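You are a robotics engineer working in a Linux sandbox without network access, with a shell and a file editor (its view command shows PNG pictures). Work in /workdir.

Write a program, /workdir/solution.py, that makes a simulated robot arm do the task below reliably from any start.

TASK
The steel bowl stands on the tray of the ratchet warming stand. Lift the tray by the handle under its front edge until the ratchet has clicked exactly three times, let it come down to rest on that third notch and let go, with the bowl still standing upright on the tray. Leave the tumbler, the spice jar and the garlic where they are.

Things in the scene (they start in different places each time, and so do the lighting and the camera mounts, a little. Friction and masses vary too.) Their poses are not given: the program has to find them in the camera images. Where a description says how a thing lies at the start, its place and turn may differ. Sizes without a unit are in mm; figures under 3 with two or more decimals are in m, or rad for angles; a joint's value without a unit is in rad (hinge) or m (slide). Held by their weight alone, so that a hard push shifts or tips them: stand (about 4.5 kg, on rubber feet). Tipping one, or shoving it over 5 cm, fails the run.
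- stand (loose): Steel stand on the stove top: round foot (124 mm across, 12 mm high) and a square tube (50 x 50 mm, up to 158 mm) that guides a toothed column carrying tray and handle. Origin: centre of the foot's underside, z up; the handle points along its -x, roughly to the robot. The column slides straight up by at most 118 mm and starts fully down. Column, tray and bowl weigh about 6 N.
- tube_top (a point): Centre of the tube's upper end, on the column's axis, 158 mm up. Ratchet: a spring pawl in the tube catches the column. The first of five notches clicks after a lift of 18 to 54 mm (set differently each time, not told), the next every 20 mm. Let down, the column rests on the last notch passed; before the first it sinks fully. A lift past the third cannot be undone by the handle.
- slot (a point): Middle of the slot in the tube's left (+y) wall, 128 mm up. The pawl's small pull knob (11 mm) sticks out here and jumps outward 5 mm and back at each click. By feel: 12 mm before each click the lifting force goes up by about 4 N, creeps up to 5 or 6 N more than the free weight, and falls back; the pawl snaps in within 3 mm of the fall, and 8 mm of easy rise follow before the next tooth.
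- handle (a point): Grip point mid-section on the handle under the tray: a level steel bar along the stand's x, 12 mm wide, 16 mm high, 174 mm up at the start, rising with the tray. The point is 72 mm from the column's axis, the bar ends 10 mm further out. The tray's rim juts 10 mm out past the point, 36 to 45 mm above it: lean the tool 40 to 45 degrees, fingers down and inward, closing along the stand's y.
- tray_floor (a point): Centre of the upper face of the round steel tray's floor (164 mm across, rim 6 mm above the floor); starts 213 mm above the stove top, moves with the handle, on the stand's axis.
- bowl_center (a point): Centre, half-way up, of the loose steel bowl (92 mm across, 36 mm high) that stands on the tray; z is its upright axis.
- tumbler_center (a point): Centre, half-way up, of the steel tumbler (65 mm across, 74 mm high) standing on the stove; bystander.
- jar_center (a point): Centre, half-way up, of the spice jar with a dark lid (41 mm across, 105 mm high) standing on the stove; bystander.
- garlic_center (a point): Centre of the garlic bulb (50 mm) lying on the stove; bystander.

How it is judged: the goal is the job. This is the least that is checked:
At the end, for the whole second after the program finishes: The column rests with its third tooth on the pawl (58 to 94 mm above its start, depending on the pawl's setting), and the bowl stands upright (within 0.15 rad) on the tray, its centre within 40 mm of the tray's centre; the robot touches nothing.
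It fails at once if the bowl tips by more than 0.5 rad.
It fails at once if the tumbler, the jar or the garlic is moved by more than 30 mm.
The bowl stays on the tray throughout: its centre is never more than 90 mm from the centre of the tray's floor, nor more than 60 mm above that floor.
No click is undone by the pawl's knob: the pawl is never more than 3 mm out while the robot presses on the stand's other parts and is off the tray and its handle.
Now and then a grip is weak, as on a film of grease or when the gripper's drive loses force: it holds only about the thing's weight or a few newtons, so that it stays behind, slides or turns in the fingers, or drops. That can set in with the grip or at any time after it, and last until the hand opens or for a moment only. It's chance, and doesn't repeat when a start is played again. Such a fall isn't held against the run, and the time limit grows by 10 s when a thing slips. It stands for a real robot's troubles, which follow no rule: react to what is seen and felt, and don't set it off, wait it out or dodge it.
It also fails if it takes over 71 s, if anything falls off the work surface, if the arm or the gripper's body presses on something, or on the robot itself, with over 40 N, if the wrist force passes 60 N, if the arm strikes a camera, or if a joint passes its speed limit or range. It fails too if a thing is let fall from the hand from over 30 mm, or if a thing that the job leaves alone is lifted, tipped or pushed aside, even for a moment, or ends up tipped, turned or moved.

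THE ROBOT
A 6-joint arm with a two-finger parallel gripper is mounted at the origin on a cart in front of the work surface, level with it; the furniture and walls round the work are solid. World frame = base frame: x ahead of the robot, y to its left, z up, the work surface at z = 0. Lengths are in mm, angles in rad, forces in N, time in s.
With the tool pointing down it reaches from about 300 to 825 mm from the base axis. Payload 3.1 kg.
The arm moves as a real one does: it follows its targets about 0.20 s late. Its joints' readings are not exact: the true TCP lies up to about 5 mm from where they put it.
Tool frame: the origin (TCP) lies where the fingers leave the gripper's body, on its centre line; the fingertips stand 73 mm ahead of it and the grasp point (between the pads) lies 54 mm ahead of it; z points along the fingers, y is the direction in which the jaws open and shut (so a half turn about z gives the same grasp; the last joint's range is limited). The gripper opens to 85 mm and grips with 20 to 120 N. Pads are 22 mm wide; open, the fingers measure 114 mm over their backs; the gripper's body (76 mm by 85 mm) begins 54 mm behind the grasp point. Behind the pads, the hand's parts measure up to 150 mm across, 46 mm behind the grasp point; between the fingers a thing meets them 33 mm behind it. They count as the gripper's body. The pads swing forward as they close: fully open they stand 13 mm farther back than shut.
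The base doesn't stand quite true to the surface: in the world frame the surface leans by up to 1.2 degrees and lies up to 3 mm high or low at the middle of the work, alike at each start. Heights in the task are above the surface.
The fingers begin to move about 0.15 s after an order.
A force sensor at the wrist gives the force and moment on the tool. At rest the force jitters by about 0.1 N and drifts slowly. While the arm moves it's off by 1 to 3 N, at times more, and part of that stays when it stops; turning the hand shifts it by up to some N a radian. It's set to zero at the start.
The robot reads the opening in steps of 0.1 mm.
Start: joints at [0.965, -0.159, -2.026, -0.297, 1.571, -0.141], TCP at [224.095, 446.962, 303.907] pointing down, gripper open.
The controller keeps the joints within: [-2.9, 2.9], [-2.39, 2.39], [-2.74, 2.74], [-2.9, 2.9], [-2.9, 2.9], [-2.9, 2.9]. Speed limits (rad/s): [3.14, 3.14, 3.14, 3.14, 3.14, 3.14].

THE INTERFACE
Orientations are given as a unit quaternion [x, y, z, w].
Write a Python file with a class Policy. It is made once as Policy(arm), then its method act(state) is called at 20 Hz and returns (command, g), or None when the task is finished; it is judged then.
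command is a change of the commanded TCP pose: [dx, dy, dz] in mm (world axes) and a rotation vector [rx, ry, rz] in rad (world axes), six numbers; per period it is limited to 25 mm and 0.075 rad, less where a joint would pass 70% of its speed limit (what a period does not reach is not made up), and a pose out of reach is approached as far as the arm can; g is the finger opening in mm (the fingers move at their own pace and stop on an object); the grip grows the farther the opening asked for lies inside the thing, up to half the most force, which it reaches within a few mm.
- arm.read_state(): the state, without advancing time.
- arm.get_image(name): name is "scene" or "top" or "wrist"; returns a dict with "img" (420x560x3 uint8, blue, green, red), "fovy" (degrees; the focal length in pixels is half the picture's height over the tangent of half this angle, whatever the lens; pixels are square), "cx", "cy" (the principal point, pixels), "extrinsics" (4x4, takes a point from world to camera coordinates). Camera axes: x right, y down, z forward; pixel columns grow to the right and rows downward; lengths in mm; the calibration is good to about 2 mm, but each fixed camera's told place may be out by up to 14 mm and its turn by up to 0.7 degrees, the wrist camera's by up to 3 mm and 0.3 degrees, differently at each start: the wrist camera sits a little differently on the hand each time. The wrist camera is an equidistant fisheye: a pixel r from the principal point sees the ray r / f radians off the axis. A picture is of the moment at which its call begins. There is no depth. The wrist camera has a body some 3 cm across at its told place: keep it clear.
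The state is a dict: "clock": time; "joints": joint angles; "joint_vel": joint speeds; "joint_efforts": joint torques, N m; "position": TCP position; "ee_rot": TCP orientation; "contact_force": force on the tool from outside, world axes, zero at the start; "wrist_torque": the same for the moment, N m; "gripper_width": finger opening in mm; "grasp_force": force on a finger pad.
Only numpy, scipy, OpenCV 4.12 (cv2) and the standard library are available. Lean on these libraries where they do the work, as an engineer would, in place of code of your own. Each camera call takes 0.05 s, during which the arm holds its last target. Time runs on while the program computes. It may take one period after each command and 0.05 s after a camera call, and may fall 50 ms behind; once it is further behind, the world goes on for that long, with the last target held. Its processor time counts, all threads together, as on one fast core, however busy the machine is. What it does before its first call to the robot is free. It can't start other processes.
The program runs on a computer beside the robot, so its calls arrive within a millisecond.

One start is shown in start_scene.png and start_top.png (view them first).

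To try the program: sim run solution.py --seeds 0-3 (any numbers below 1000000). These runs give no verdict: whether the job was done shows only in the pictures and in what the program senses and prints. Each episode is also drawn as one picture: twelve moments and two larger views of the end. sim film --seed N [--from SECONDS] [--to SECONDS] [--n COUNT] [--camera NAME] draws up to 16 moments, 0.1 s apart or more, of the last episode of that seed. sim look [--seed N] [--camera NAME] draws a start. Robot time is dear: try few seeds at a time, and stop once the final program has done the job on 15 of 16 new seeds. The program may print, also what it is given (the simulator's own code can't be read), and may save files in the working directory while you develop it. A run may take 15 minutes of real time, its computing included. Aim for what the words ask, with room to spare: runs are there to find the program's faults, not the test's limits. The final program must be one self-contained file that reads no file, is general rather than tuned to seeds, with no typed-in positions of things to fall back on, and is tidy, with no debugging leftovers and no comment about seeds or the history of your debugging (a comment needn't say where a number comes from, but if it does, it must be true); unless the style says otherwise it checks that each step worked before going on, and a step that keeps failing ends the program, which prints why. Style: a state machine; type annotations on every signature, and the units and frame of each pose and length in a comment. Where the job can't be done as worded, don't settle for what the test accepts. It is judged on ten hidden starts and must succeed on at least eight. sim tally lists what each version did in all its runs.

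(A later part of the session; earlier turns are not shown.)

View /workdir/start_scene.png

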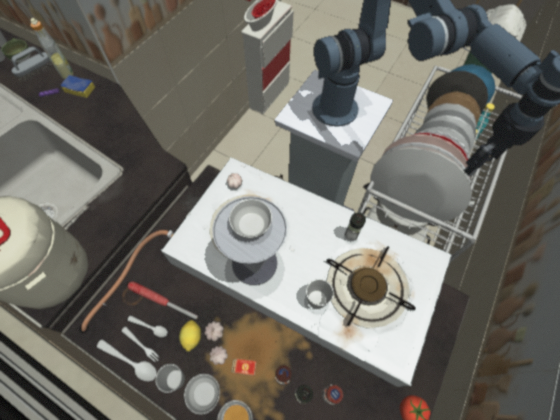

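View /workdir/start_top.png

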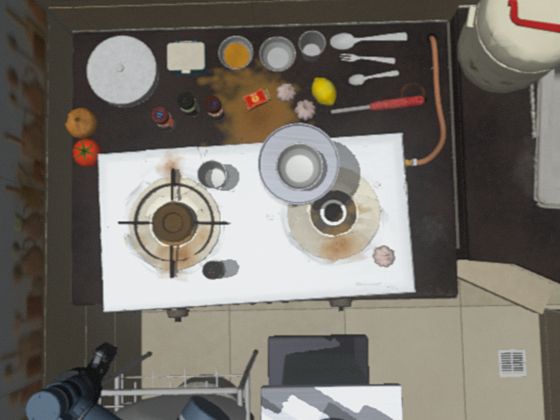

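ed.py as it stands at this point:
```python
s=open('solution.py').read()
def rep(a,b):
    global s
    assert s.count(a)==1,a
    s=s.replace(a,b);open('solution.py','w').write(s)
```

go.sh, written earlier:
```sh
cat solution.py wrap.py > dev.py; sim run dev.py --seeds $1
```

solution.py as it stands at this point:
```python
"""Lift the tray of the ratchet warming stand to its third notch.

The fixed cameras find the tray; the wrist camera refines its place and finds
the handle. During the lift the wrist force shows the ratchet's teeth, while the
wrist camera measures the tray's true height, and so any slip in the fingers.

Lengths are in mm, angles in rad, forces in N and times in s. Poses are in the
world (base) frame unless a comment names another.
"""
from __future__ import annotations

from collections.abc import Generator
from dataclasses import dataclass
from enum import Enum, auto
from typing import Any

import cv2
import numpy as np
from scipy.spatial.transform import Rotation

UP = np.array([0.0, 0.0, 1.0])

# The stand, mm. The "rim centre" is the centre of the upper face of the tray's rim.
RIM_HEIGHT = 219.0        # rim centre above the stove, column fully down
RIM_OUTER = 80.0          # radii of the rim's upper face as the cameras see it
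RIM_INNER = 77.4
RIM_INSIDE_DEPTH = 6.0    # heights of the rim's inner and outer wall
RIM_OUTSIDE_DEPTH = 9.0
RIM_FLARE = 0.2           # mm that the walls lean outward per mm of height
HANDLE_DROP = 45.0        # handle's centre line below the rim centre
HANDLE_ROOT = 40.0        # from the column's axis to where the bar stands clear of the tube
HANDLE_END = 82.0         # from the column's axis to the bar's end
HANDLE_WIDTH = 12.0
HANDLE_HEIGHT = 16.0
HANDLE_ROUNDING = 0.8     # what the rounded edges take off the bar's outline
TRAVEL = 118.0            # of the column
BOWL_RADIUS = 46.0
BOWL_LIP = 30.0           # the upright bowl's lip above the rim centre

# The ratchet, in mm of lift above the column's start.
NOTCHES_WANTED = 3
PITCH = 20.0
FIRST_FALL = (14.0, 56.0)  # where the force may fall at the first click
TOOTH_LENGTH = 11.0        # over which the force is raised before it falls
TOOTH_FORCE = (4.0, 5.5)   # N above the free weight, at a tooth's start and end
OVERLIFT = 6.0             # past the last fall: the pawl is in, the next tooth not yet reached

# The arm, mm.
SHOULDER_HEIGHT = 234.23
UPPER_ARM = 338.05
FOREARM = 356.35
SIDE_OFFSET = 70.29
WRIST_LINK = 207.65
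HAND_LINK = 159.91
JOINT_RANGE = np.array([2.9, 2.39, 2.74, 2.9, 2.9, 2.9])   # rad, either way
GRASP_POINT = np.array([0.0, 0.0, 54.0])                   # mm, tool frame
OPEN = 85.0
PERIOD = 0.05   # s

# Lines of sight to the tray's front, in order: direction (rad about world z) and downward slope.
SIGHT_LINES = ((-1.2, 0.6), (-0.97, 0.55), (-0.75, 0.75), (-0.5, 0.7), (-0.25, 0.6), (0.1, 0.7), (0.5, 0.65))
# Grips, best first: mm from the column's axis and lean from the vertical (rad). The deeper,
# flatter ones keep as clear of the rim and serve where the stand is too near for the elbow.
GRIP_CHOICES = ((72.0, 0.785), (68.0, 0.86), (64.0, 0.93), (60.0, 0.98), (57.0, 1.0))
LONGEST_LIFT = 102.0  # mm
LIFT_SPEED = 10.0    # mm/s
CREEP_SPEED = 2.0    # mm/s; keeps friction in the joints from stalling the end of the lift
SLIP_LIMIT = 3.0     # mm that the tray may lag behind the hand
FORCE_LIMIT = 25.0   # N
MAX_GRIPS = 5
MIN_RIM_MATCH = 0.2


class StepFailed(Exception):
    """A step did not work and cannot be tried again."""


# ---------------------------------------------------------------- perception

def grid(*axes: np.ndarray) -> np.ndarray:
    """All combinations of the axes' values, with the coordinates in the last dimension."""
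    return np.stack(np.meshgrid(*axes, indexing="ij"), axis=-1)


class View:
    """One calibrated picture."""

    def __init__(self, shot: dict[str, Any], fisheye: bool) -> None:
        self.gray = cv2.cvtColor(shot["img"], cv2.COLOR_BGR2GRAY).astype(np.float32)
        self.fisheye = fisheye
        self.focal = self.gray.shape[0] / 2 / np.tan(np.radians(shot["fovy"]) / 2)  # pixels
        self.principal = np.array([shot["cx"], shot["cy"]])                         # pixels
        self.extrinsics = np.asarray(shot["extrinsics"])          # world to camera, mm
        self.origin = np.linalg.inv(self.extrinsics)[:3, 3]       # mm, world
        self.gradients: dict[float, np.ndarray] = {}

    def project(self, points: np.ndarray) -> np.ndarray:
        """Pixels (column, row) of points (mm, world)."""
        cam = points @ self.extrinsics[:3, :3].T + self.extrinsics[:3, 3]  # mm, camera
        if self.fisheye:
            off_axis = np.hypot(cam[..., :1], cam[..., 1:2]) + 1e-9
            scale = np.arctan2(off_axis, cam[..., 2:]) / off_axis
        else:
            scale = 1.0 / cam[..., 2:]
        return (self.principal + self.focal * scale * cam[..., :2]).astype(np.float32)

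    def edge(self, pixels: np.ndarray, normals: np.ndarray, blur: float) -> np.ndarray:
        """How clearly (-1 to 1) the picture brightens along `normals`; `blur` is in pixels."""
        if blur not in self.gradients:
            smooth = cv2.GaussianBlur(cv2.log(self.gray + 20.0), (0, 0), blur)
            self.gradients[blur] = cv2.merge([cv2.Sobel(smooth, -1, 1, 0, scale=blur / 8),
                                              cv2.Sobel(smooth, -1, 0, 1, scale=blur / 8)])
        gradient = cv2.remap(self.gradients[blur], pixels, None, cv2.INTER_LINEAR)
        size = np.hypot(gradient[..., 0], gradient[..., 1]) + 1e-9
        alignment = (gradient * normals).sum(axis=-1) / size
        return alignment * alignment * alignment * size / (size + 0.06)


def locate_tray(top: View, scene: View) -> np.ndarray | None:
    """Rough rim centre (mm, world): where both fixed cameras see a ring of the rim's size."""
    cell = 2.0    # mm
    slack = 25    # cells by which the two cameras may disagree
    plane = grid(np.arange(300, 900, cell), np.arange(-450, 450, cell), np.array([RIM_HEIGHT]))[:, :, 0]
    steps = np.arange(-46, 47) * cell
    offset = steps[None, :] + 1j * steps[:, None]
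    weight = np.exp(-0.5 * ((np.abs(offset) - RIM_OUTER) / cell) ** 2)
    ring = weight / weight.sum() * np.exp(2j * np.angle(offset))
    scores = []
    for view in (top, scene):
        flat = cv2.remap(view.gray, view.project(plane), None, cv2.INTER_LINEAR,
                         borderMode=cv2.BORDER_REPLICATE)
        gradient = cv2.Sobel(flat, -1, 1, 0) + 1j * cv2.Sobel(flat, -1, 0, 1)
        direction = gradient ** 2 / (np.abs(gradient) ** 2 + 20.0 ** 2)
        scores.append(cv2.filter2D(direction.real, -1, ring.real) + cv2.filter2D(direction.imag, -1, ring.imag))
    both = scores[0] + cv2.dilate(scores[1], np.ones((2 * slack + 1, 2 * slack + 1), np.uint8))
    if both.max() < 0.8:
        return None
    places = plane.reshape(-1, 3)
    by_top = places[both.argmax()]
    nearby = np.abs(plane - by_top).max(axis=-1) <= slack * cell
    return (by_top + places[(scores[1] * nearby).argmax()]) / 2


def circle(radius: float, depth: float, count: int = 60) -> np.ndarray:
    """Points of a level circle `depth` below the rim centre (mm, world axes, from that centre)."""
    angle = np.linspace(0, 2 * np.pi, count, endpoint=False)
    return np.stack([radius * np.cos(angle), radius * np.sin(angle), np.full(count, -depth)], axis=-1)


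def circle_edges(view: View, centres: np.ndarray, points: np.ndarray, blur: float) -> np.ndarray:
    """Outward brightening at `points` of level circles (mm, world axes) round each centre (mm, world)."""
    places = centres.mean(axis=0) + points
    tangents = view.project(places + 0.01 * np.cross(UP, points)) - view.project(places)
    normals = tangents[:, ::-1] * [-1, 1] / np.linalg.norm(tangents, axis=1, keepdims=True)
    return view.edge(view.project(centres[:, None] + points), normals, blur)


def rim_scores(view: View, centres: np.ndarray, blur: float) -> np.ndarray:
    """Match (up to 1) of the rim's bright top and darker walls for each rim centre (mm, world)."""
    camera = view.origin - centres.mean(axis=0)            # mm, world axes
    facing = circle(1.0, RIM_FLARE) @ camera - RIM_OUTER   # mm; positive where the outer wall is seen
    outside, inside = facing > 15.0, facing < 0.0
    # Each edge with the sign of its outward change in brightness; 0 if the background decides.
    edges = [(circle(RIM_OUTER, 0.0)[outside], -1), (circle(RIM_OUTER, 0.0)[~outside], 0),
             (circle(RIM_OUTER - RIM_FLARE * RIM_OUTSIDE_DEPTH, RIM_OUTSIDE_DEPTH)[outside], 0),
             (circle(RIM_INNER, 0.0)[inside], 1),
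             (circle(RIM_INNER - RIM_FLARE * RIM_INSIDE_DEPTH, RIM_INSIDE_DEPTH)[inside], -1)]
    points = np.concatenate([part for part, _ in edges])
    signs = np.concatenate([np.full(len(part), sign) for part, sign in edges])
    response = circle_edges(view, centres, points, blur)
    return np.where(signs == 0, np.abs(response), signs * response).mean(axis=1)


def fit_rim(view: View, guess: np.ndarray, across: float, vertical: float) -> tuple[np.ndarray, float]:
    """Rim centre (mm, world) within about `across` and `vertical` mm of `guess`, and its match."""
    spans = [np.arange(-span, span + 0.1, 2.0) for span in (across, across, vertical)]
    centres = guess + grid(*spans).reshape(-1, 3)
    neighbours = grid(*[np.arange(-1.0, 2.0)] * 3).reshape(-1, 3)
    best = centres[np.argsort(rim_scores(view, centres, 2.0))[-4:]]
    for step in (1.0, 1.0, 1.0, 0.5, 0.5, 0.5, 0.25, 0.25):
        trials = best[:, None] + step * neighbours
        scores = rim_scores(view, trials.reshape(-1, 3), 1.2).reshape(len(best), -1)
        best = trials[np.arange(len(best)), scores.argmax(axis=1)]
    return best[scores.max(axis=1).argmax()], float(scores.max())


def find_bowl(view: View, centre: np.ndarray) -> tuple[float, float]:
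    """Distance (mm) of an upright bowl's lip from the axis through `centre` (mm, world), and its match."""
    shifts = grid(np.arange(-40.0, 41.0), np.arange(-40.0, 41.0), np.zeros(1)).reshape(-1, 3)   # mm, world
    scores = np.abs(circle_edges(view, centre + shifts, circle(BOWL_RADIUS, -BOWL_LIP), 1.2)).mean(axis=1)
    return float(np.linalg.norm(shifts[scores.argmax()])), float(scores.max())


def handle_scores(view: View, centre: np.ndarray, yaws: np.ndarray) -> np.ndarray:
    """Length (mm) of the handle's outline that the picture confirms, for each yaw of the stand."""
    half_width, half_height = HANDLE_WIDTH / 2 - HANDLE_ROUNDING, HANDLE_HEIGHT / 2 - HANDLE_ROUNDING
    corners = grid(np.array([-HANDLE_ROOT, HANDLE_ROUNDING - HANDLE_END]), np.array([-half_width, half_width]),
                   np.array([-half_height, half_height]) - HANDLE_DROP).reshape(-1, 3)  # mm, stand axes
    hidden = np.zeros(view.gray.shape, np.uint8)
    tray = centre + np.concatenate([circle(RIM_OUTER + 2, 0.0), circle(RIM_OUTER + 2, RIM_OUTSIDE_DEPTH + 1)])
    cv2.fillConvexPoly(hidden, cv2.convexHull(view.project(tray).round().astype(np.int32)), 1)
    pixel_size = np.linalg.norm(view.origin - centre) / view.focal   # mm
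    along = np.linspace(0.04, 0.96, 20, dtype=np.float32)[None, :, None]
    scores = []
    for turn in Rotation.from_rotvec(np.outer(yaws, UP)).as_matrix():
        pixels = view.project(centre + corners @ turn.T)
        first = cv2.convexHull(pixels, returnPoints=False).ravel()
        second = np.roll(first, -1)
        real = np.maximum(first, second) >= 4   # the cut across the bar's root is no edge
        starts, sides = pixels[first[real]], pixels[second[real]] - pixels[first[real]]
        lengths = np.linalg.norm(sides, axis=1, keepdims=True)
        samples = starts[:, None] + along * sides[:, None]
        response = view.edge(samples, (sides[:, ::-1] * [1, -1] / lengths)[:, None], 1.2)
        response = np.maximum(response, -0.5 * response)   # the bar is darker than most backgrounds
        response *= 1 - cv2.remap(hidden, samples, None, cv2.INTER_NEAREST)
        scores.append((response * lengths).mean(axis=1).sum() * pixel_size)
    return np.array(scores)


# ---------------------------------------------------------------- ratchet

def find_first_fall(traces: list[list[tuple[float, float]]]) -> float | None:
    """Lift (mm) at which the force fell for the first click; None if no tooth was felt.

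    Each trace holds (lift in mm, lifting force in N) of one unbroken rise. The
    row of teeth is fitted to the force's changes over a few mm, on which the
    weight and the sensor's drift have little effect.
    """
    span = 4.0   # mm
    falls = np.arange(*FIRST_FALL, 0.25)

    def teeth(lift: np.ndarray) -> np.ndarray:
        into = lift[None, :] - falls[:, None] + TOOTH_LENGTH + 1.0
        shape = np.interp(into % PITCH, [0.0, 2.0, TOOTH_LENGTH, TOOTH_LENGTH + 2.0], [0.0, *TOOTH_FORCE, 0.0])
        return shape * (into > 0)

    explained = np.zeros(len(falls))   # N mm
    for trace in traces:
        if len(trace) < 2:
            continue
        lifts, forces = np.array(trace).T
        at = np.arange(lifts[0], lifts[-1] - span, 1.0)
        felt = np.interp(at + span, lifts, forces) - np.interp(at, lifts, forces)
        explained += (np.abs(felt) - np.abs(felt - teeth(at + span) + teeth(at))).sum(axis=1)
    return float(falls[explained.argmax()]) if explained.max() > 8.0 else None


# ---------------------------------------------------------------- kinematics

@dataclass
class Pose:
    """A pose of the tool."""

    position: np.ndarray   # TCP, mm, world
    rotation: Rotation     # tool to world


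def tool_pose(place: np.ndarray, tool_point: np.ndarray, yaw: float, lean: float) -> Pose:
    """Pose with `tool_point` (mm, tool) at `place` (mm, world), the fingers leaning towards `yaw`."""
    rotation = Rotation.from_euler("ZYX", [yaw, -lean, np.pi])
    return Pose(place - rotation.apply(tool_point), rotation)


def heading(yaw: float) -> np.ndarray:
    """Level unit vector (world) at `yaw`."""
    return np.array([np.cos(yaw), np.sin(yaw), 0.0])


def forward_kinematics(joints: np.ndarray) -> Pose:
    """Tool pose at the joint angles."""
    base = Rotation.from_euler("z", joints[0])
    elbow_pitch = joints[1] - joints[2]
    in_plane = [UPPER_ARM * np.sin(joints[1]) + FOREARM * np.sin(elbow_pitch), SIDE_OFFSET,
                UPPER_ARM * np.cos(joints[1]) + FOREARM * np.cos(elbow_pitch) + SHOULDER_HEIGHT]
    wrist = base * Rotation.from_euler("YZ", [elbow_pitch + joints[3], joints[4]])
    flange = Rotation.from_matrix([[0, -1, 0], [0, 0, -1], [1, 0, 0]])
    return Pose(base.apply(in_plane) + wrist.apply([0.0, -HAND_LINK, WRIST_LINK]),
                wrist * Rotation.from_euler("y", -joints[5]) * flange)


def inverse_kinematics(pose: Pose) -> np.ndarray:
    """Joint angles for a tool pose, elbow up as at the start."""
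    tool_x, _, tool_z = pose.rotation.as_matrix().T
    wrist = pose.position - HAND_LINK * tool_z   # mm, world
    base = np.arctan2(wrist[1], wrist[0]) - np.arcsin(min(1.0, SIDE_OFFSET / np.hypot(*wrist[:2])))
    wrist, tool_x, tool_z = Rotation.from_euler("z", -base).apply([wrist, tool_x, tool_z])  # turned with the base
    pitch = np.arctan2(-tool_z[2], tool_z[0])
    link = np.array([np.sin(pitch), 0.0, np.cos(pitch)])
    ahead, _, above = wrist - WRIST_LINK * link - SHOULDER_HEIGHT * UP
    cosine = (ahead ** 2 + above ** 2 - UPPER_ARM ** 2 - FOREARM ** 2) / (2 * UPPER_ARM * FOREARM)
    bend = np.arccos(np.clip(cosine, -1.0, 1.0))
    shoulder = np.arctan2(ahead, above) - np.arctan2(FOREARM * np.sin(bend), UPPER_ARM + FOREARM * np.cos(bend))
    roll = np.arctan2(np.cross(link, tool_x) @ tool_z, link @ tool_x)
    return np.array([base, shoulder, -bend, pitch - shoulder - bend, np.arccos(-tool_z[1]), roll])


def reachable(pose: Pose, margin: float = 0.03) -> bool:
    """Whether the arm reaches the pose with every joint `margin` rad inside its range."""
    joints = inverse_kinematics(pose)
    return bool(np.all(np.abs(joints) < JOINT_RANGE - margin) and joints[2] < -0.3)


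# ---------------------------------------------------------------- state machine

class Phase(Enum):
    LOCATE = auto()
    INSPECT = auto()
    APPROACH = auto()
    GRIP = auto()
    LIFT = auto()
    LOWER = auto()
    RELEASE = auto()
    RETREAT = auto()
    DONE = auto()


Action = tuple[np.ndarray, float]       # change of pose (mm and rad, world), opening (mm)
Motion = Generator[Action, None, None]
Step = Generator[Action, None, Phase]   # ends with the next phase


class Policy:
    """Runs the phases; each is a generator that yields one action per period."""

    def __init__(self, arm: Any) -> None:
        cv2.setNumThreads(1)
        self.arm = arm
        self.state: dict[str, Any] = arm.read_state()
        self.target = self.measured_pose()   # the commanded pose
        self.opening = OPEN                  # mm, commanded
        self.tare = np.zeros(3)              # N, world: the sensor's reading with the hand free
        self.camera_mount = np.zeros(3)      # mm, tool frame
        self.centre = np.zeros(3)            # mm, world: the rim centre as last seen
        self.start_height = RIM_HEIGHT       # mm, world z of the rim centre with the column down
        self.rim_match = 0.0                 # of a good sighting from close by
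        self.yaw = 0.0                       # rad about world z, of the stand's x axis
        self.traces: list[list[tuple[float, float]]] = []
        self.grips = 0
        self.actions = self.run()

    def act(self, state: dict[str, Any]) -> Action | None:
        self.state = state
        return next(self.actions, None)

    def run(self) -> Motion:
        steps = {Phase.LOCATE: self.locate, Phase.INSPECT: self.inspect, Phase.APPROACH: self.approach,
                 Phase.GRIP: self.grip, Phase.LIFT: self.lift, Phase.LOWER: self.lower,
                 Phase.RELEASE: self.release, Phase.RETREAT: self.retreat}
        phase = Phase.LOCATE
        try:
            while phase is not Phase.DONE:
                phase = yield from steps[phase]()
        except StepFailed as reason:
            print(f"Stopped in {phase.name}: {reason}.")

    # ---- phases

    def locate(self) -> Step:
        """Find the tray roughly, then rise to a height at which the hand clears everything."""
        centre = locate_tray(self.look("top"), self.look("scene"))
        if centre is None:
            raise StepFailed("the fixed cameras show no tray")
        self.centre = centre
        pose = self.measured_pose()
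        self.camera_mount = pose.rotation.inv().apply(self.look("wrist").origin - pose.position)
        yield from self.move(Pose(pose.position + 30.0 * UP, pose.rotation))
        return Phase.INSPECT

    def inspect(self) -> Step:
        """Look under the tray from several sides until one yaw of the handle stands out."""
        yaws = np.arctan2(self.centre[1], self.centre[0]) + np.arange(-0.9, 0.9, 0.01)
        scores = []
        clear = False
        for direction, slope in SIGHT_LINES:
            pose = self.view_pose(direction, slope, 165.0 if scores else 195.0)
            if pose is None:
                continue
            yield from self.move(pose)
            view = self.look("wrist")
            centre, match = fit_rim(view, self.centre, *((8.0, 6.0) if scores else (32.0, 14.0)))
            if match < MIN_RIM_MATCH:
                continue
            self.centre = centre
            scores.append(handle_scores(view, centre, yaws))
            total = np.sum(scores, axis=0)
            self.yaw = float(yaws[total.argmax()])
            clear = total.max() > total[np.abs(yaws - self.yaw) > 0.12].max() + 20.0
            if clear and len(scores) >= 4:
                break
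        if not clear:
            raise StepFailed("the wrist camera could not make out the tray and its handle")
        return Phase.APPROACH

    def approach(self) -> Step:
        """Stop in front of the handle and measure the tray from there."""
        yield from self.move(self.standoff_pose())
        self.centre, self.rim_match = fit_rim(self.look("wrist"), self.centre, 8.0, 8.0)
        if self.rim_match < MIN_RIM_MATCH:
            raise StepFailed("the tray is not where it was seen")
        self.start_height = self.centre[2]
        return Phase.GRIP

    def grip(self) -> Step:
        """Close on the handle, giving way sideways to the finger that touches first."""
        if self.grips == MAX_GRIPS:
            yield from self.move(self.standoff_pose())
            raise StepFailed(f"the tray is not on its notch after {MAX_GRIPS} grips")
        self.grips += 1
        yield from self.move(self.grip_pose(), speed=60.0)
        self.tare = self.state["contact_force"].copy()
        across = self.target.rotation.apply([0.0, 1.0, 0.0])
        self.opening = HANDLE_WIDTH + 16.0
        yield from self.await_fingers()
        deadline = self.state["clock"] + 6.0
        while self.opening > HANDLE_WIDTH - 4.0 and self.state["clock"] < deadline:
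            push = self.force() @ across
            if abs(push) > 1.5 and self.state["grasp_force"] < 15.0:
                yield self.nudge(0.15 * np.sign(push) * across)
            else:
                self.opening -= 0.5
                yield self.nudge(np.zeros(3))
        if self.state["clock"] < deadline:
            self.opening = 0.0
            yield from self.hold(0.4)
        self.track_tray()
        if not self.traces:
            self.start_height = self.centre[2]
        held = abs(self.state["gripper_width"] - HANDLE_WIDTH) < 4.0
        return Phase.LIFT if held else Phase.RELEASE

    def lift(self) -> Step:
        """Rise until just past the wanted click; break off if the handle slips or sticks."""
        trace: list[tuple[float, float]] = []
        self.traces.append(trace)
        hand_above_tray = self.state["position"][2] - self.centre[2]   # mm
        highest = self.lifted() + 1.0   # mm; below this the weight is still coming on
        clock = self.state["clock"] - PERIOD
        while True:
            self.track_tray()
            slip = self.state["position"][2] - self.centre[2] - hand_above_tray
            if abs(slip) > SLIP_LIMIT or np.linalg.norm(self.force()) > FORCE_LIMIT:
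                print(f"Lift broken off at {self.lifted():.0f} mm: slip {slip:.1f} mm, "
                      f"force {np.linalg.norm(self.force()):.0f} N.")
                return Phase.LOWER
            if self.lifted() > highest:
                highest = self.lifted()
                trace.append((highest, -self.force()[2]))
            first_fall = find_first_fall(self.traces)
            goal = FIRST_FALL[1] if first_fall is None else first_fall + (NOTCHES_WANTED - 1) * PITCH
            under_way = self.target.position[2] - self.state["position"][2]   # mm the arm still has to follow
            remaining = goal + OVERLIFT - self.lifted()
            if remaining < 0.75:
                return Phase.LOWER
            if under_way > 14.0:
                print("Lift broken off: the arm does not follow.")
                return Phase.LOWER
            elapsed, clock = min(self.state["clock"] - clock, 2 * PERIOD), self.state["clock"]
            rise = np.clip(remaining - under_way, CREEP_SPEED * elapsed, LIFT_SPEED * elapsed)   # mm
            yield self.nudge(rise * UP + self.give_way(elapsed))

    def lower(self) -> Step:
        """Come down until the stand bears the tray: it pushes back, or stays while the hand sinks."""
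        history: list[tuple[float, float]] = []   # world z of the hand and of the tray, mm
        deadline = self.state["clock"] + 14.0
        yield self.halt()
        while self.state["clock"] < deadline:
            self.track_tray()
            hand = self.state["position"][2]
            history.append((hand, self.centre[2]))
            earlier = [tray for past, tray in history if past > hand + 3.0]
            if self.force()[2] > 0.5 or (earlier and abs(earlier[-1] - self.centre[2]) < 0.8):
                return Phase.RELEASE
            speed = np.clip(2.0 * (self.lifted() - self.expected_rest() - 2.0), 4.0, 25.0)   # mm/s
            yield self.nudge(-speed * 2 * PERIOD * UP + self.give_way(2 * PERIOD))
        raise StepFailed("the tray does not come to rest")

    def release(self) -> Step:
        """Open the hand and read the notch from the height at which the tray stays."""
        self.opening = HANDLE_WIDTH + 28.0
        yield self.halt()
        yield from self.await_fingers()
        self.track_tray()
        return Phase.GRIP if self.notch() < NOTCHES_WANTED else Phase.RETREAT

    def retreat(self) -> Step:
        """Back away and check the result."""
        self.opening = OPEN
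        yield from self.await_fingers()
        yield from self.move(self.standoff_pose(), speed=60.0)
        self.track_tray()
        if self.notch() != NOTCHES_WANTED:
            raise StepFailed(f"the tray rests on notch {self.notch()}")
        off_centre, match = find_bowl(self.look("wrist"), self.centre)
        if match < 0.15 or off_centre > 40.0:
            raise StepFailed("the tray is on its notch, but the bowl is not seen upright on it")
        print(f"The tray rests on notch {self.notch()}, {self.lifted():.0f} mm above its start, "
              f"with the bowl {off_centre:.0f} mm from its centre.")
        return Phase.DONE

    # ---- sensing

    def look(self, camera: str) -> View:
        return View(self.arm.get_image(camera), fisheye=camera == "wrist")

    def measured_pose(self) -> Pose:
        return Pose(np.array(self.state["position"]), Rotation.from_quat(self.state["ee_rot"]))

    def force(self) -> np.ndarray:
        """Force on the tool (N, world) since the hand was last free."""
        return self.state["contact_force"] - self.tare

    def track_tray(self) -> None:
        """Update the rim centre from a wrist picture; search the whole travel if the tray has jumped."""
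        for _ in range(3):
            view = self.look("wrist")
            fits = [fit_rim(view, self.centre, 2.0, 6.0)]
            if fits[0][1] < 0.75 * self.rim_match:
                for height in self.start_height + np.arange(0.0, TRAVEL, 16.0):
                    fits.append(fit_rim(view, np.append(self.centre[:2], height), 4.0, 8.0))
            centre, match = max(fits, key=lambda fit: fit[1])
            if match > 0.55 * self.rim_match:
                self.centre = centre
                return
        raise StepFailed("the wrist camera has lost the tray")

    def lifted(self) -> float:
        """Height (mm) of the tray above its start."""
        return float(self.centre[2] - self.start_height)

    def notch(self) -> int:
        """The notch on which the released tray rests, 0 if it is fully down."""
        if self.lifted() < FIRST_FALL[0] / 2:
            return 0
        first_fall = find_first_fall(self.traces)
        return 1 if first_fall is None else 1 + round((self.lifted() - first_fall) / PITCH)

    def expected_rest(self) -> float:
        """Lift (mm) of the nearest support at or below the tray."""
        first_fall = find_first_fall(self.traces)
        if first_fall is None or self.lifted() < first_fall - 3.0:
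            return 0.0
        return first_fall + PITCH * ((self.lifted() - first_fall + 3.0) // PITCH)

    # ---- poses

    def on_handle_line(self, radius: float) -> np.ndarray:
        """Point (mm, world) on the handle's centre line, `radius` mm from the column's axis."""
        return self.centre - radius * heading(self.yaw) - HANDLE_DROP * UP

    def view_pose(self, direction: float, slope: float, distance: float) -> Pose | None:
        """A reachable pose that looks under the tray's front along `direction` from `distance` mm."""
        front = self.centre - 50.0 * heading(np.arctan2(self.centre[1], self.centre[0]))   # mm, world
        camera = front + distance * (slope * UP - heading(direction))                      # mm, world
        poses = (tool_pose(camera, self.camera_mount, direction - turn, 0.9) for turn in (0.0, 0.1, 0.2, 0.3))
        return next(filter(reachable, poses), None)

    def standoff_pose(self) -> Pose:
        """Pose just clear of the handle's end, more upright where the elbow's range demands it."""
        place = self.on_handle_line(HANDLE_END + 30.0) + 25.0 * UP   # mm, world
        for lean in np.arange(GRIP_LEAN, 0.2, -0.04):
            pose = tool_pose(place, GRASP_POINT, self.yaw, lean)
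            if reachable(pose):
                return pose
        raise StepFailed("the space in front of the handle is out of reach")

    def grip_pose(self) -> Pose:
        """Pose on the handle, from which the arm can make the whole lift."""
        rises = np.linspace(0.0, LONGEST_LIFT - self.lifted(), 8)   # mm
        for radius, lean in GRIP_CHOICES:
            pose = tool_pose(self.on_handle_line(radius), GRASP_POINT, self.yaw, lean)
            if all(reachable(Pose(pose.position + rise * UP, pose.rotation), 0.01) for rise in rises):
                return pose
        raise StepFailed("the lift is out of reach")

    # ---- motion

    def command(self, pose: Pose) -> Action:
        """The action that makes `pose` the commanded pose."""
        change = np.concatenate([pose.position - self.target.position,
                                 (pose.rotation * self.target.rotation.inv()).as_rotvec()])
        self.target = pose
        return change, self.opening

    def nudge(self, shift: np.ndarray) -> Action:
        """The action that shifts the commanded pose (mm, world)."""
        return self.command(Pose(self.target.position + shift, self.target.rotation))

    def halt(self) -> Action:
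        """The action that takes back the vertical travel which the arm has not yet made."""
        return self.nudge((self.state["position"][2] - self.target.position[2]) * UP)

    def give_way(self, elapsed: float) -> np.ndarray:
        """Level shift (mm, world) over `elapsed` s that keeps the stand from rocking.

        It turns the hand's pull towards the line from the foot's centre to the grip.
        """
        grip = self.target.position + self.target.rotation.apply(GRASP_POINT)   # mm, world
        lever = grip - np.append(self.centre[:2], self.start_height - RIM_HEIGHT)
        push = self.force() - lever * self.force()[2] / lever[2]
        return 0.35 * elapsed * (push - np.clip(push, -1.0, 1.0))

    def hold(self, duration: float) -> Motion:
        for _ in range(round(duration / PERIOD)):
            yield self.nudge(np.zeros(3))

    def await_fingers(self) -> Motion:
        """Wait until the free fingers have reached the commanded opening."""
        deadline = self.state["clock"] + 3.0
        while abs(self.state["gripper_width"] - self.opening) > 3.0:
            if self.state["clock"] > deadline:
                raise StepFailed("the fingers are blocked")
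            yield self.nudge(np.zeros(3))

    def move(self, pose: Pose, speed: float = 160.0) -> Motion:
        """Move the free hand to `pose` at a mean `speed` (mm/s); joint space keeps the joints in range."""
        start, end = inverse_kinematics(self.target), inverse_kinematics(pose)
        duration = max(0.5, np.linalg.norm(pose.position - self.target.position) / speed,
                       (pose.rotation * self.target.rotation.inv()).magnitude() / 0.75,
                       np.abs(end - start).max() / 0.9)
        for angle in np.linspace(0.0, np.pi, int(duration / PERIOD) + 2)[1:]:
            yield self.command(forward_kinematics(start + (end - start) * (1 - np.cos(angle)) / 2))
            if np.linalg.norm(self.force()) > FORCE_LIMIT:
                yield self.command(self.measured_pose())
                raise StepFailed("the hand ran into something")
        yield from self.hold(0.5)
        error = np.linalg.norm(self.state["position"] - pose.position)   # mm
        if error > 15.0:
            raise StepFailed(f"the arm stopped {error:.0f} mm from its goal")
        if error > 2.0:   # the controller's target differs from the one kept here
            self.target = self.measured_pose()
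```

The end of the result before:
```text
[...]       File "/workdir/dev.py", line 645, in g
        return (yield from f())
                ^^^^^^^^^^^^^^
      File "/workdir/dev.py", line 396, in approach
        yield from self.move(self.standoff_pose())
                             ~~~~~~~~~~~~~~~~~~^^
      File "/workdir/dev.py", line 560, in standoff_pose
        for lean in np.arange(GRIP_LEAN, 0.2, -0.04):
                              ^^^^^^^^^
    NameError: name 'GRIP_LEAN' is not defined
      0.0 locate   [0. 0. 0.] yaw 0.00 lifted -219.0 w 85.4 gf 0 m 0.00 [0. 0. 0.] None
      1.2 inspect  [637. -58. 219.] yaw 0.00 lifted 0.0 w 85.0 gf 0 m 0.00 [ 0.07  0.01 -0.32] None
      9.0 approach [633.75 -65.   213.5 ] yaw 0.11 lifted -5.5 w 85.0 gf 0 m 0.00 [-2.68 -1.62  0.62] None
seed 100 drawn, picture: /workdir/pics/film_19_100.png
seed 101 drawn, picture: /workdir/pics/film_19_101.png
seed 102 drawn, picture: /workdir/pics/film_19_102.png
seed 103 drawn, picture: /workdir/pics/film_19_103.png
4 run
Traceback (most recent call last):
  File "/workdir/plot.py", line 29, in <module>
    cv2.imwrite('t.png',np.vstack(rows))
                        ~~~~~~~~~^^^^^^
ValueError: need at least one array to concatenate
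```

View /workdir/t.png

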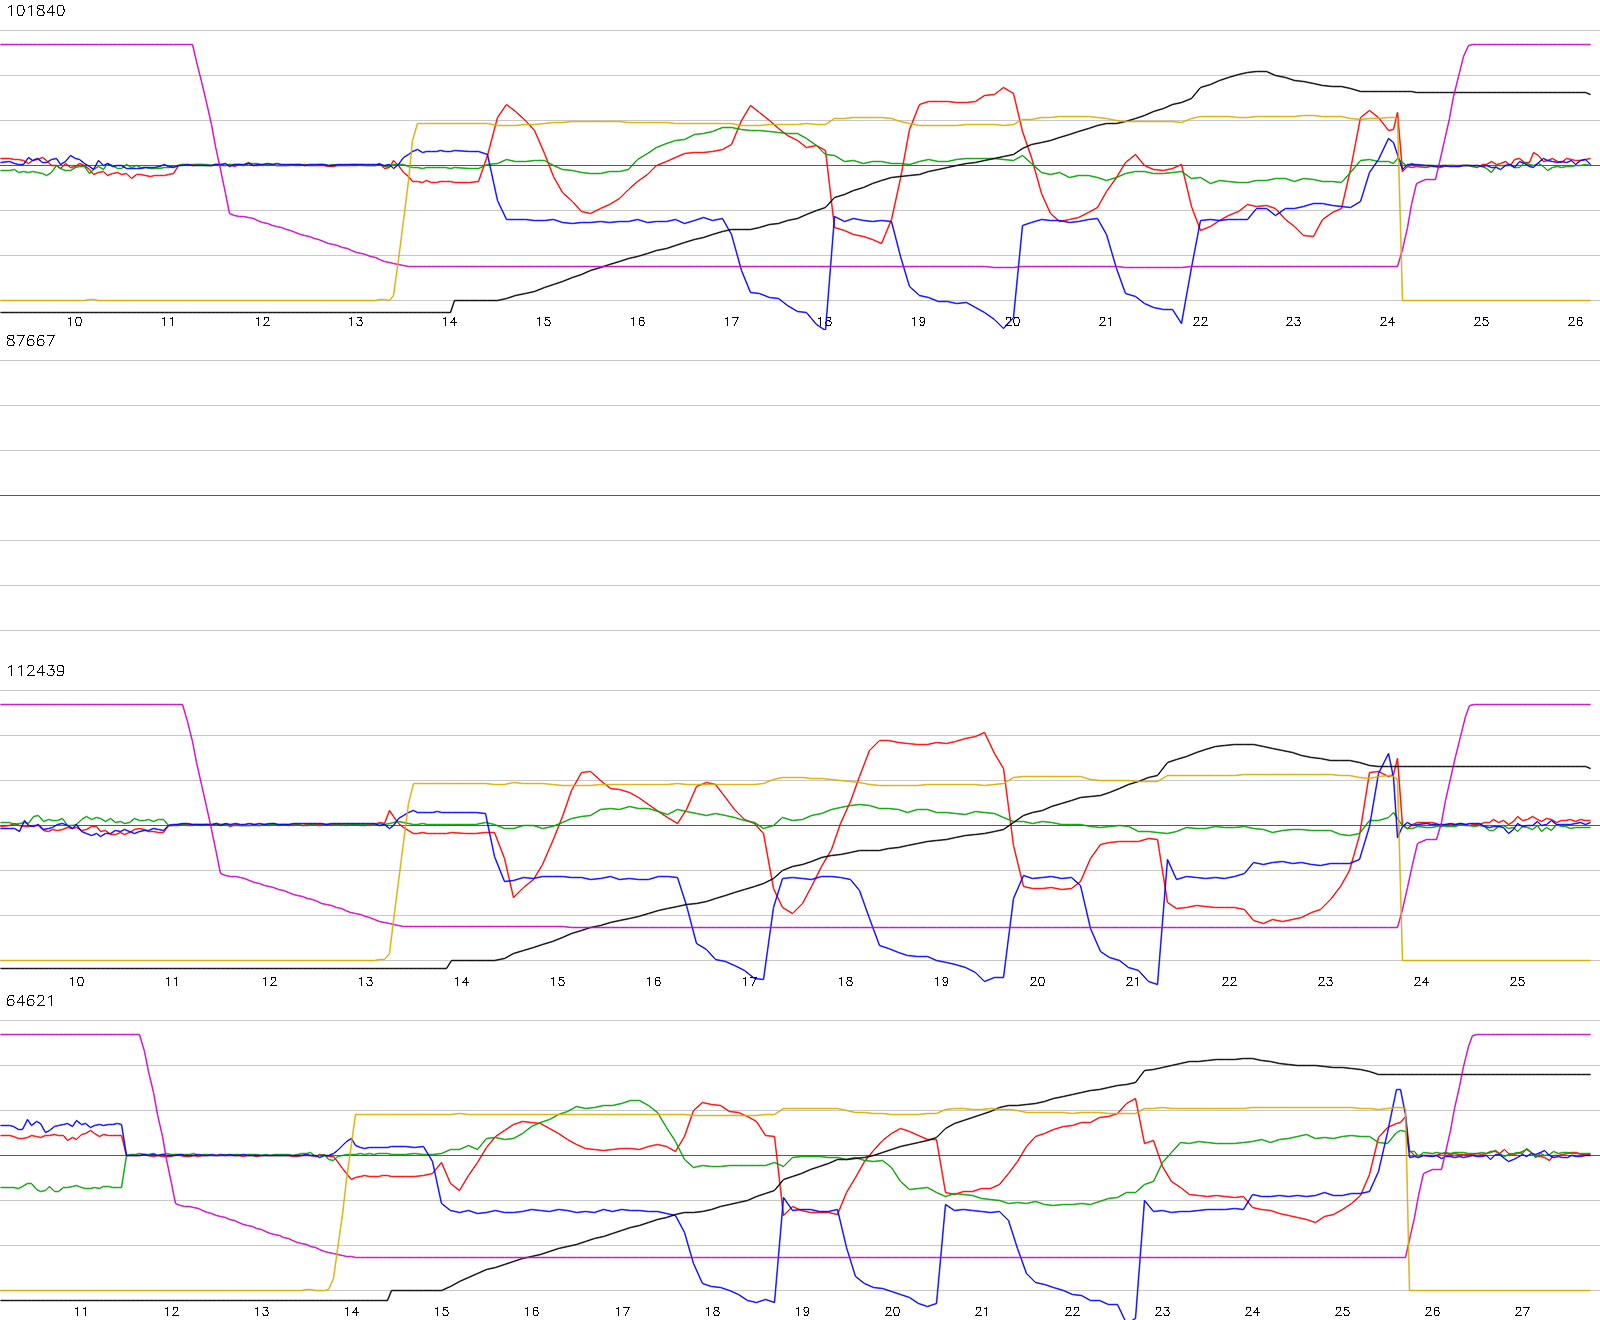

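```bash
cd /workdir; python3 - <<'E'
from ed import rep
rep("np.arange(GRIP_LEAN, 0.2","np.arange(np.pi / 4, 0.2")
E
cat > lint.py <<'E'
import dis,builtins,sys,solution as S
def walk(c):
    for i in dis.get_instructions(c):
        if i.opname=='LOAD_GLOBAL' and not hasattr(S,i.argval) and not hasattr(builtins,i.argval): sys.exit('undefined '+i.argval)
    for k in c.co_consts:
        if hasattr(k,'co_code'): walk(k)
walk(compile(open('solution.py').read(),'s','exec'))
E
echo 'python3 lint.py && cat solution.py wrap.py $2 > dev.py && sim run dev.py --seeds $1' > go.sh
(sh go.sh 11;sh go.sh 33; sh go.sh 100-101) | tee out.txt; n=$(awk '/ log /{print $2}' out.txt); python3 plot.py $n
```

View /workdir/t.png

```text
seed 11: ran (33.68 s, 0.43 s of it while the program computed)
  peaks (forces smoothed over 0.04 s; joint_speed as a share of its limit): {'wrist_N': 19.47, 'joint_speed': 0.44}
  printed:
      0.0 locate   [0. 0. 0.] yaw 0.00 lifted -219.0 w 85.4 gf 0 m 0.00 [0. 0. 0.] None
      1.2 inspect  [494. 103. 219.] yaw 0.00 lifted 0.0 w 85.0 gf 0 m 0.00 [ 0.01 -0.1  -0.04] None
      7.7 approach [504.   104.5  212.75] yaw 0.23 lifted -6.2 w 85.0 gf 0 m 0.00 [-2.96  4.23 -2.95] None
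     10.0 grip     [504.5 105.  213. ] yaw 0.23 lifted 0.0 w 85.0 gf 0 m 0.30 [-2.73  0.68 -0.69] None
     18.3 lift     [507.75 107.75 213.5 ] yaw 0.23 lifted 0.0 w 11.3 gf 58 m 0.30 [-2.77  0.06  1.1 ] None
     28.1 lower    [507.75 108.   308.75] yaw 0.23 lifted 95.2 w 11.2 gf 59 m 0.30 [ 1.59 -0.77 -6.17] 49.75
     29.4 release  [507.5  108.   303.75] yaw 0.23 lifted 90.2 w 11.2 gf 60 m 0.30 [ 1.81 -2.21  1.55] 49.75
     29.8 retreat  [507.5  107.25 303.75] yaw 0.23 lifted 90.2 w 39.0 gf 0 m 0.30 [0.02 0.24 0.21] 49.75
    The tray rests on notch 3, 89 mm above its start, with the bowl 16 mm from its centre.
    log 87667
seed 11 drawn, picture: /workdir/pics/film_20_11.png
1 run
seed 33: ran (27.69 s, 0.39 s of it while the program computed)
  peaks (forces smoothed over 0.04 s; joint_speed as a share of its limit): {'wrist_N': 19.94, 'joint_speed': 0.42}
  printed:
      0.0 locate   [0. 0. 0.] yaw 0.00 lifted -219.0 w 85.4 gf 0 m 0.00 [0. 0. 0.] None
      1.2 inspect  [508. 103. 219.] yaw 0.00 lifted 0.0 w 85.0 gf 0 m 0.00 [-0.16 -0.11 -0.25] None
      7.7 approach [512.75 100.5  217.75] yaw -0.17 lifted -1.2 w 85.0 gf 0 m 0.00 [ 0.18  1.28 -0.96] None
      9.3 grip     [514.75 102.   215.75] yaw -0.17 lifted 0.0 w 85.0 gf 0 m 0.35 [-0.04  0.34 -0.39] None
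     14.0 lift     [514.25 102.5  217.5 ] yaw -0.17 lifted 0.0 w 11.0 gf 59 m 0.35 [-0.99  0.08  1.39] None
     22.3 lower    [515.75 102.75 294.25] yaw -0.17 lifted 76.8 w 10.9 gf 61 m 0.35 [-5.41 -1.55 -6.  ] 31.0
     24.0 release  [514.   102.25 289.25] yaw -0.17 lifted 71.8 w 10.9 gf 61 m 0.35 [4.27 0.2  0.6 ] 31.0
     24.4 retreat  [514.5  102.25 289.25] yaw -0.17 lifted 71.8 w 38.9 gf 0 m 0.35 [-0.19 -0.19  0.14] 31.0
    The tray rests on notch 3, 71 mm above its start, with the bowl 8 mm from its centre.
    log 112439
seed 33 drawn, picture: /workdir/pics/film_21_33.png
1 run
seed 100: ran (30.27 s, 0.33 s of it while the program computed)
  peaks (forces smoothed over 0.04 s; joint_speed as a share of its limit): {'wrist_N': 20.59, 'joint_speed': 0.41}
  printed:
      0.0 locate   [0. 0. 0.] yaw 0.00 lifted -219.0 w 85.4 gf 0 m 0.00 [0. 0. 0.] None
      1.2 inspect  [622.  42. 219.] yaw 0.00 lifted 0.0 w 85.0 gf 0 m 0.00 [ 0.15  0.28 -0.01] None
      8.9 approach [620.25  50.   214.75] yaw -0.32 lifted -4.2 w 85.0 gf 0 m 0.00 [-2.58  1.82 -1.87] None
     10.0 grip     [620.5   50.   214.75] yaw -0.32 lifted 0.0 w 85.0 gf 0 m 0.48 [-2.94  1.58 -1.43] None
     14.3 lift     [621.5  50.  214.5] yaw -0.32 lifted 0.0 w 10.9 gf 58 m 0.48 [-3.49 -0.85  1.06] None
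     24.6 lower    [620.75  49.75 313.25] yaw -0.32 lifted 98.8 w 10.8 gf 61 m 0.48 [-3.46  0.31 -6.82] 53.0
     26.6 release  [619.75  49.75 308.  ] yaw -0.32 lifted 93.5 w 10.8 gf 61 m 0.48 [3.48 3.73 1.76] 53.0
     27.0 retreat  [620.    49.75 307.75] yaw -0.32 lifted 93.2 w 38.7 gf 0 m 0.48 [ 0.04 -0.02  0.08] 53.0
    The tray rests on notch 3, 93 mm above its start, with the bowl 14 mm from its centre.
    log 43773
seed 101: ran (28.8 s, 0.5 s of it while the program computed)
  peaks (forces smoothed over 0.04 s; joint_speed as a share of its limit): {'wrist_N': 19.62, 'joint_speed': 0.4}
  printed:
      0.0 locate   [0. 0. 0.] yaw 0.00 lifted -219.0 w 85.4 gf 0 m 0.00 [0. 0. 0.] None
      1.2 inspect  [637. -68. 219.] yaw 0.00 lifted 0.0 w 85.0 gf 0 m 0.00 [-0.06 -0.03 -0.06] None
      9.1 approach [625.   -66.75 214.  ] yaw 0.09 lifted -5.0 w 85.0 gf 0 m 0.00 [ 4.91 -1.99  2.49] None
     10.5 grip     [625.75 -67.25 214.25] yaw 0.09 lifted 0.0 w 85.0 gf 0 m 0.48 [ 3.63 -0.29  2.02] None
     14.8 lift     [626.25 -67.25 214.25] yaw 0.09 lifted 0.0 w 10.9 gf 58 m 0.48 [-1.37  0.55  1.08] None
     23.2 lower    [626.75 -68.5  295.  ] yaw 0.09 lifted 80.8 w 10.8 gf 61 m 0.48 [-3.61 -0.28 -6.49] 35.25
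     25.1 release  [624.75 -68.   290.25] yaw 0.09 lifted 76.0 w 10.8 gf 61 m 0.48 [ 4.44 -0.84  2.9 ] 35.25
     25.6 retreat  [626.  -68.5 290. ] yaw 0.09 lifted 75.8 w 38.7 gf 0 m 0.48 [ 0.1  -0.02  0.05] 35.25
    The tray rests on notch 3, 76 mm above its start, with the bowl 9 mm from its centre.
    log 63313
seed 100 drawn, picture: /workdir/pics/film_23_100.png
seed 101 drawn, picture: /workdir/pics/film_23_101.png
2 run
87667 inspect [503.75 104.75 212.75] 0.33 [ 147.26 -150.56  -27.53] yaw 0.22 38 | 0.22 38 14
87667 inspect [503.75 104.5  212.75] 0.32 [ 155.41 -103.3     6.  ] yaw 0.22 47 | 0.22 84 30
87667 inspect [504.   104.5  212.75] 0.35 [177.55 -77.01 -27.75] yaw 0.22 24 | 0.22 109 43
87667 approach [504.5 105.  213. ] 0.30 [127.39  29.71 -31.09] [13.93  0.24]
87667 grip [507.75 107.75 213.5 ] 0.34 [109.33  20.56  12.8 ] 
87667 retreat [507.   106.25 302.75] 0.37 [137.81  30.69 -25.83] [15.52  0.28]
87667 retreat [507.   106.25 302.75] 0.37 [137.81  30.69 -25.83] [15.52  0.27]
112439 inspect [511.5 100.5 218. ] 0.45 [ 141.07 -155.09  -22.28] yaw -0.16 47 | -0.16 47 17
112439 inspect [511.75 100.25 217.75] 0.47 [ 155.74 -103.84    5.74] yaw -0.17 34 | -0.17 80 29
112439 inspect [512.75 100.5  217.75] 0.45 [178.42 -77.3  -27.75] yaw -0.18 34 | -0.17 113 39
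112439 approach [514.75 102.   215.75] 0.35 [136.   -20.78 -30.53] [8.25 0.24]
112439 grip [514.25 102.5  217.5 ] 0.40 [108.22 -18.73   8.16] 
112439 retreat [514.75 102.25 288.25] 0.45 [143.99 -26.3  -23.74] [8.06 0.33]
112439 retreat [514.75 102.25 288.25] 0.45 [143.99 -26.3  -23.74] [8.06 0.33]
43773 inspect [621.   50.  214.5] 0.45 [ 137.5  -151.13  -25.63] yaw -0.32 44 | -0.32 44 11
43773 inspect [620.75  50.   213.75] 0.44 [ 155.82 -109.11    4.35] yaw -0.32 45 | -0.32 90 19
43773 inspect [620.75  49.75 214.5 ] 0.47 [178.21 -83.5  -26.88] yaw -0.33 39 | -0.32 127 26
43773 inspect [620.25  50.   214.75] 0.45 [195.21 -48.25 -19.26] yaw -0.32 30 | -0.32 157 36
43773 approach [620.5   50.   214.75] 0.48 [143.15 -47.78 -17.79] [15.03  0.4 ]
43773 grip [621.5  50.  214.5] 0.46 [105.52 -34.92   6.13] 
43773 retreat [619.5   49.75 307.75] 0.48 [141.83 -47.62 -18.37] [14.04  0.41]
43773 retreat [619.5   49.75 307.75] 0.48 [141.83 -47.62 -18.37] [14.04  0.41]
63313 inspect [626.   -66.25 213.5 ] 0.48 [ 127.36 -166.05  -26.52] yaw -0.32 32 | -0.32 32 18
63313 inspect [626.   -67.   213.25] 0.45 [ 156.01 -119.12    4.86] yaw -0.09 30 | -0.31 41 40
63313 inspect [625.5  -66.75 213.75] 0.46 [177.61 -92.34 -25.75] yaw 0.08 37 | 0.09 67 53
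63313 inspect [625.   -66.75 214.  ] 0.46 [195.2  -56.98 -19.87] yaw 0.09 32 | 0.09 99 65
63313 approach [625.75 -67.25 214.25] 0.48 [150.77  13.37 -17.18] [10.    0.39]
63313 grip [626.25 -67.25 214.25] 0.45 [109.92   8.57   6.38] 
63313 retreat [625.5 -68.5 290. ] 0.48 [148.92  14.   -18.38] [9.43 0.37]
63313 retreat [625.5 -68.5 290. ] 0.48 [148.92  14.   -18.38] [9.43 0.37]
```

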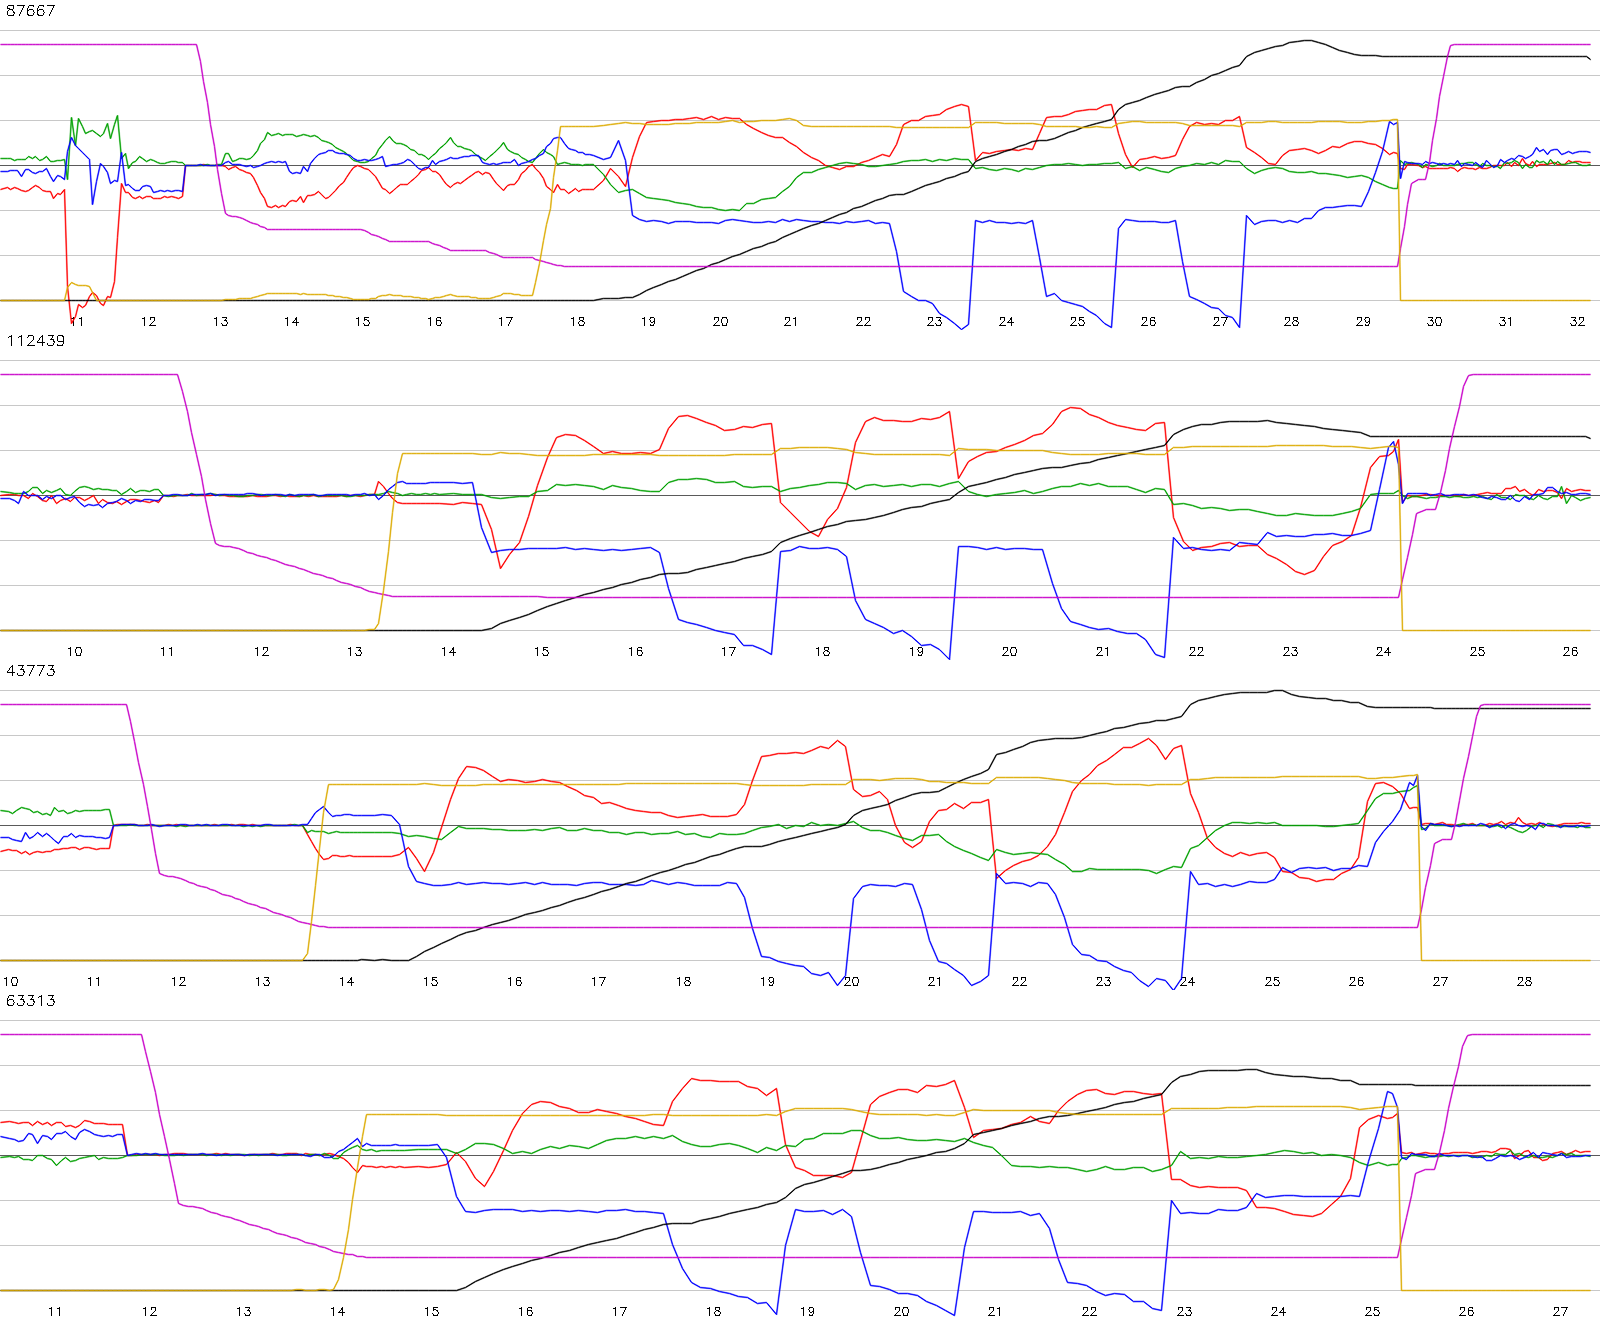

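```bash
cd /workdir; cp solution.py old.py; python3 - <<'E'
import ed
from ed import rep
s=ed.s
a=s.index('    def standoff_pose');b=s.index('    # ---- motion')
rep(s[a:b],'''    def choose_grip(self) -> tuple[float, float]:
        """Radius (mm) and lean (rad) of the best grip from which the arm can make the whole lift."""
        rises = np.linspace(0.0, LONGEST_LIFT - self.lifted(), 8)   # mm
        for radius, lean in GRIP_CHOICES:
            places = self.on_handle_line(radius) + np.outer(rises, UP)   # mm, world
            if all(reachable(tool_pose(place, GRASP_POINT, self.yaw, lean), 0.01) for place in places):
                return radius, lean
        raise StepFailed("the lift is out of reach")

    def way_out(self) -> list[Pose]:
        """Poses along the handle from the grip until clear of it, more upright where the elbow needs that."""
        grip_radius, lean = self.choose_grip()
        poses = []
        for radius in np.linspace(grip_radius, STANDOFF_RADIUS, 20):
            place = self.on_handle_line(radius)   # mm, world
            while not reachable(tool_pose(place, GRASP_POINT, self.yaw, lean), 0.005):
                lean -= 0.02
                if lean < 0.1:
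                    raise StepFailed("the space in front of the handle is out of reach")
            poses.append(tool_pose(place, GRASP_POINT, self.yaw, lean))
        return poses

''')
E
cat > col.py <<'E'
import solution as S,old,pickle,glob
from solution import *
np.set_printoptions(precision=1,suppress=True,linewidth=190)
st=pickle.load(open(glob.glob('d/start*')[0],'rb'))['st']
class A: read_state=lambda s:st
l=np.linspace
H=np.r_[grid(l(-11,11,3),[42.5,50],l(23,60,10)).reshape(-1,3),grid(l(-13.5,13.5,3),[44,60],l(5,35,8)).reshape(-1,3),
 np.concatenate([grid(l(-19.5,19.5,3),[0],[0]).reshape(-1,3)+[0,13+37*u+6*np.cos(a),-28+44*u+6*np.sin(a)] for u in l(0,1,10) for a in l(0,6.28,9)]),grid(l(-38,38,9),l(-42,42,9),[0]).reshape(-1,3)]
H=np.r_[H,H*[1,-1,1]]
def clear(p,c):
    X=p.position+p.rotation.apply(H)-c;a=np.hypot(X[:,0],X[:,1])-82;b=abs(X[:,2]+4.5)-4.5
    return (np.hypot(a.clip(0),b.clip(0))+np.maximum(a,b).clip(None,0)).min()
def path(ps,c,n=8):
    q=[inverse_kinematics(p) for p in ps]
    return np.array([min(clear(forward_kinematics(a+u*(b-a)),c) for u in l(0,1,n)) for a,b in zip(q,q[1:])])
for c,yaw in [((504.5,105),.23),((500,93),.3),((505,95),-.15),((505,105),.05),((540,130),.33),((600,0),0),((600,0),.35),((600,0),-.35)]:
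  for h in(0,40,80):
    O=old.Policy(A());P=Policy(A())
    for x in(O,P): x.centre=np.r_[c,213.+h];x.start_height=213;x.yaw=yaw;x.camera_mount=np.array([68.3,-24,-69])
    w=P.way_out();print(c,yaw,h,P.choose_grip(),'old',path([O.standoff_pose(),O.grip_pose()],P.centre,30),'new',path(w,P.centre))
    if h==0: print('   from views',[path([v,w[-1]],P.centre,30) for d,s in SIGHT_LINES[1:] if (v:=P.view_pose(d,s,165))])
E
python3 col.py
```

```text
Traceback (most recent call last):
  File "/workdir/col.py", line 20, in <module>
    w=P.way_out();print(c,yaw,h,P.choose_grip(),'old',path([O.standoff_pose(),O.grip_pose()],P.centre,30),'new',path(w,P.centre))
  File "/workdir/solution.py", line 570, in way_out
    for radius in np.linspace(grip_radius, STANDOFF_RADIUS, 20):
                                           ^^^^^^^^^^^^^^^
NameError: name 'STANDOFF_RADIUS' is not defined
```

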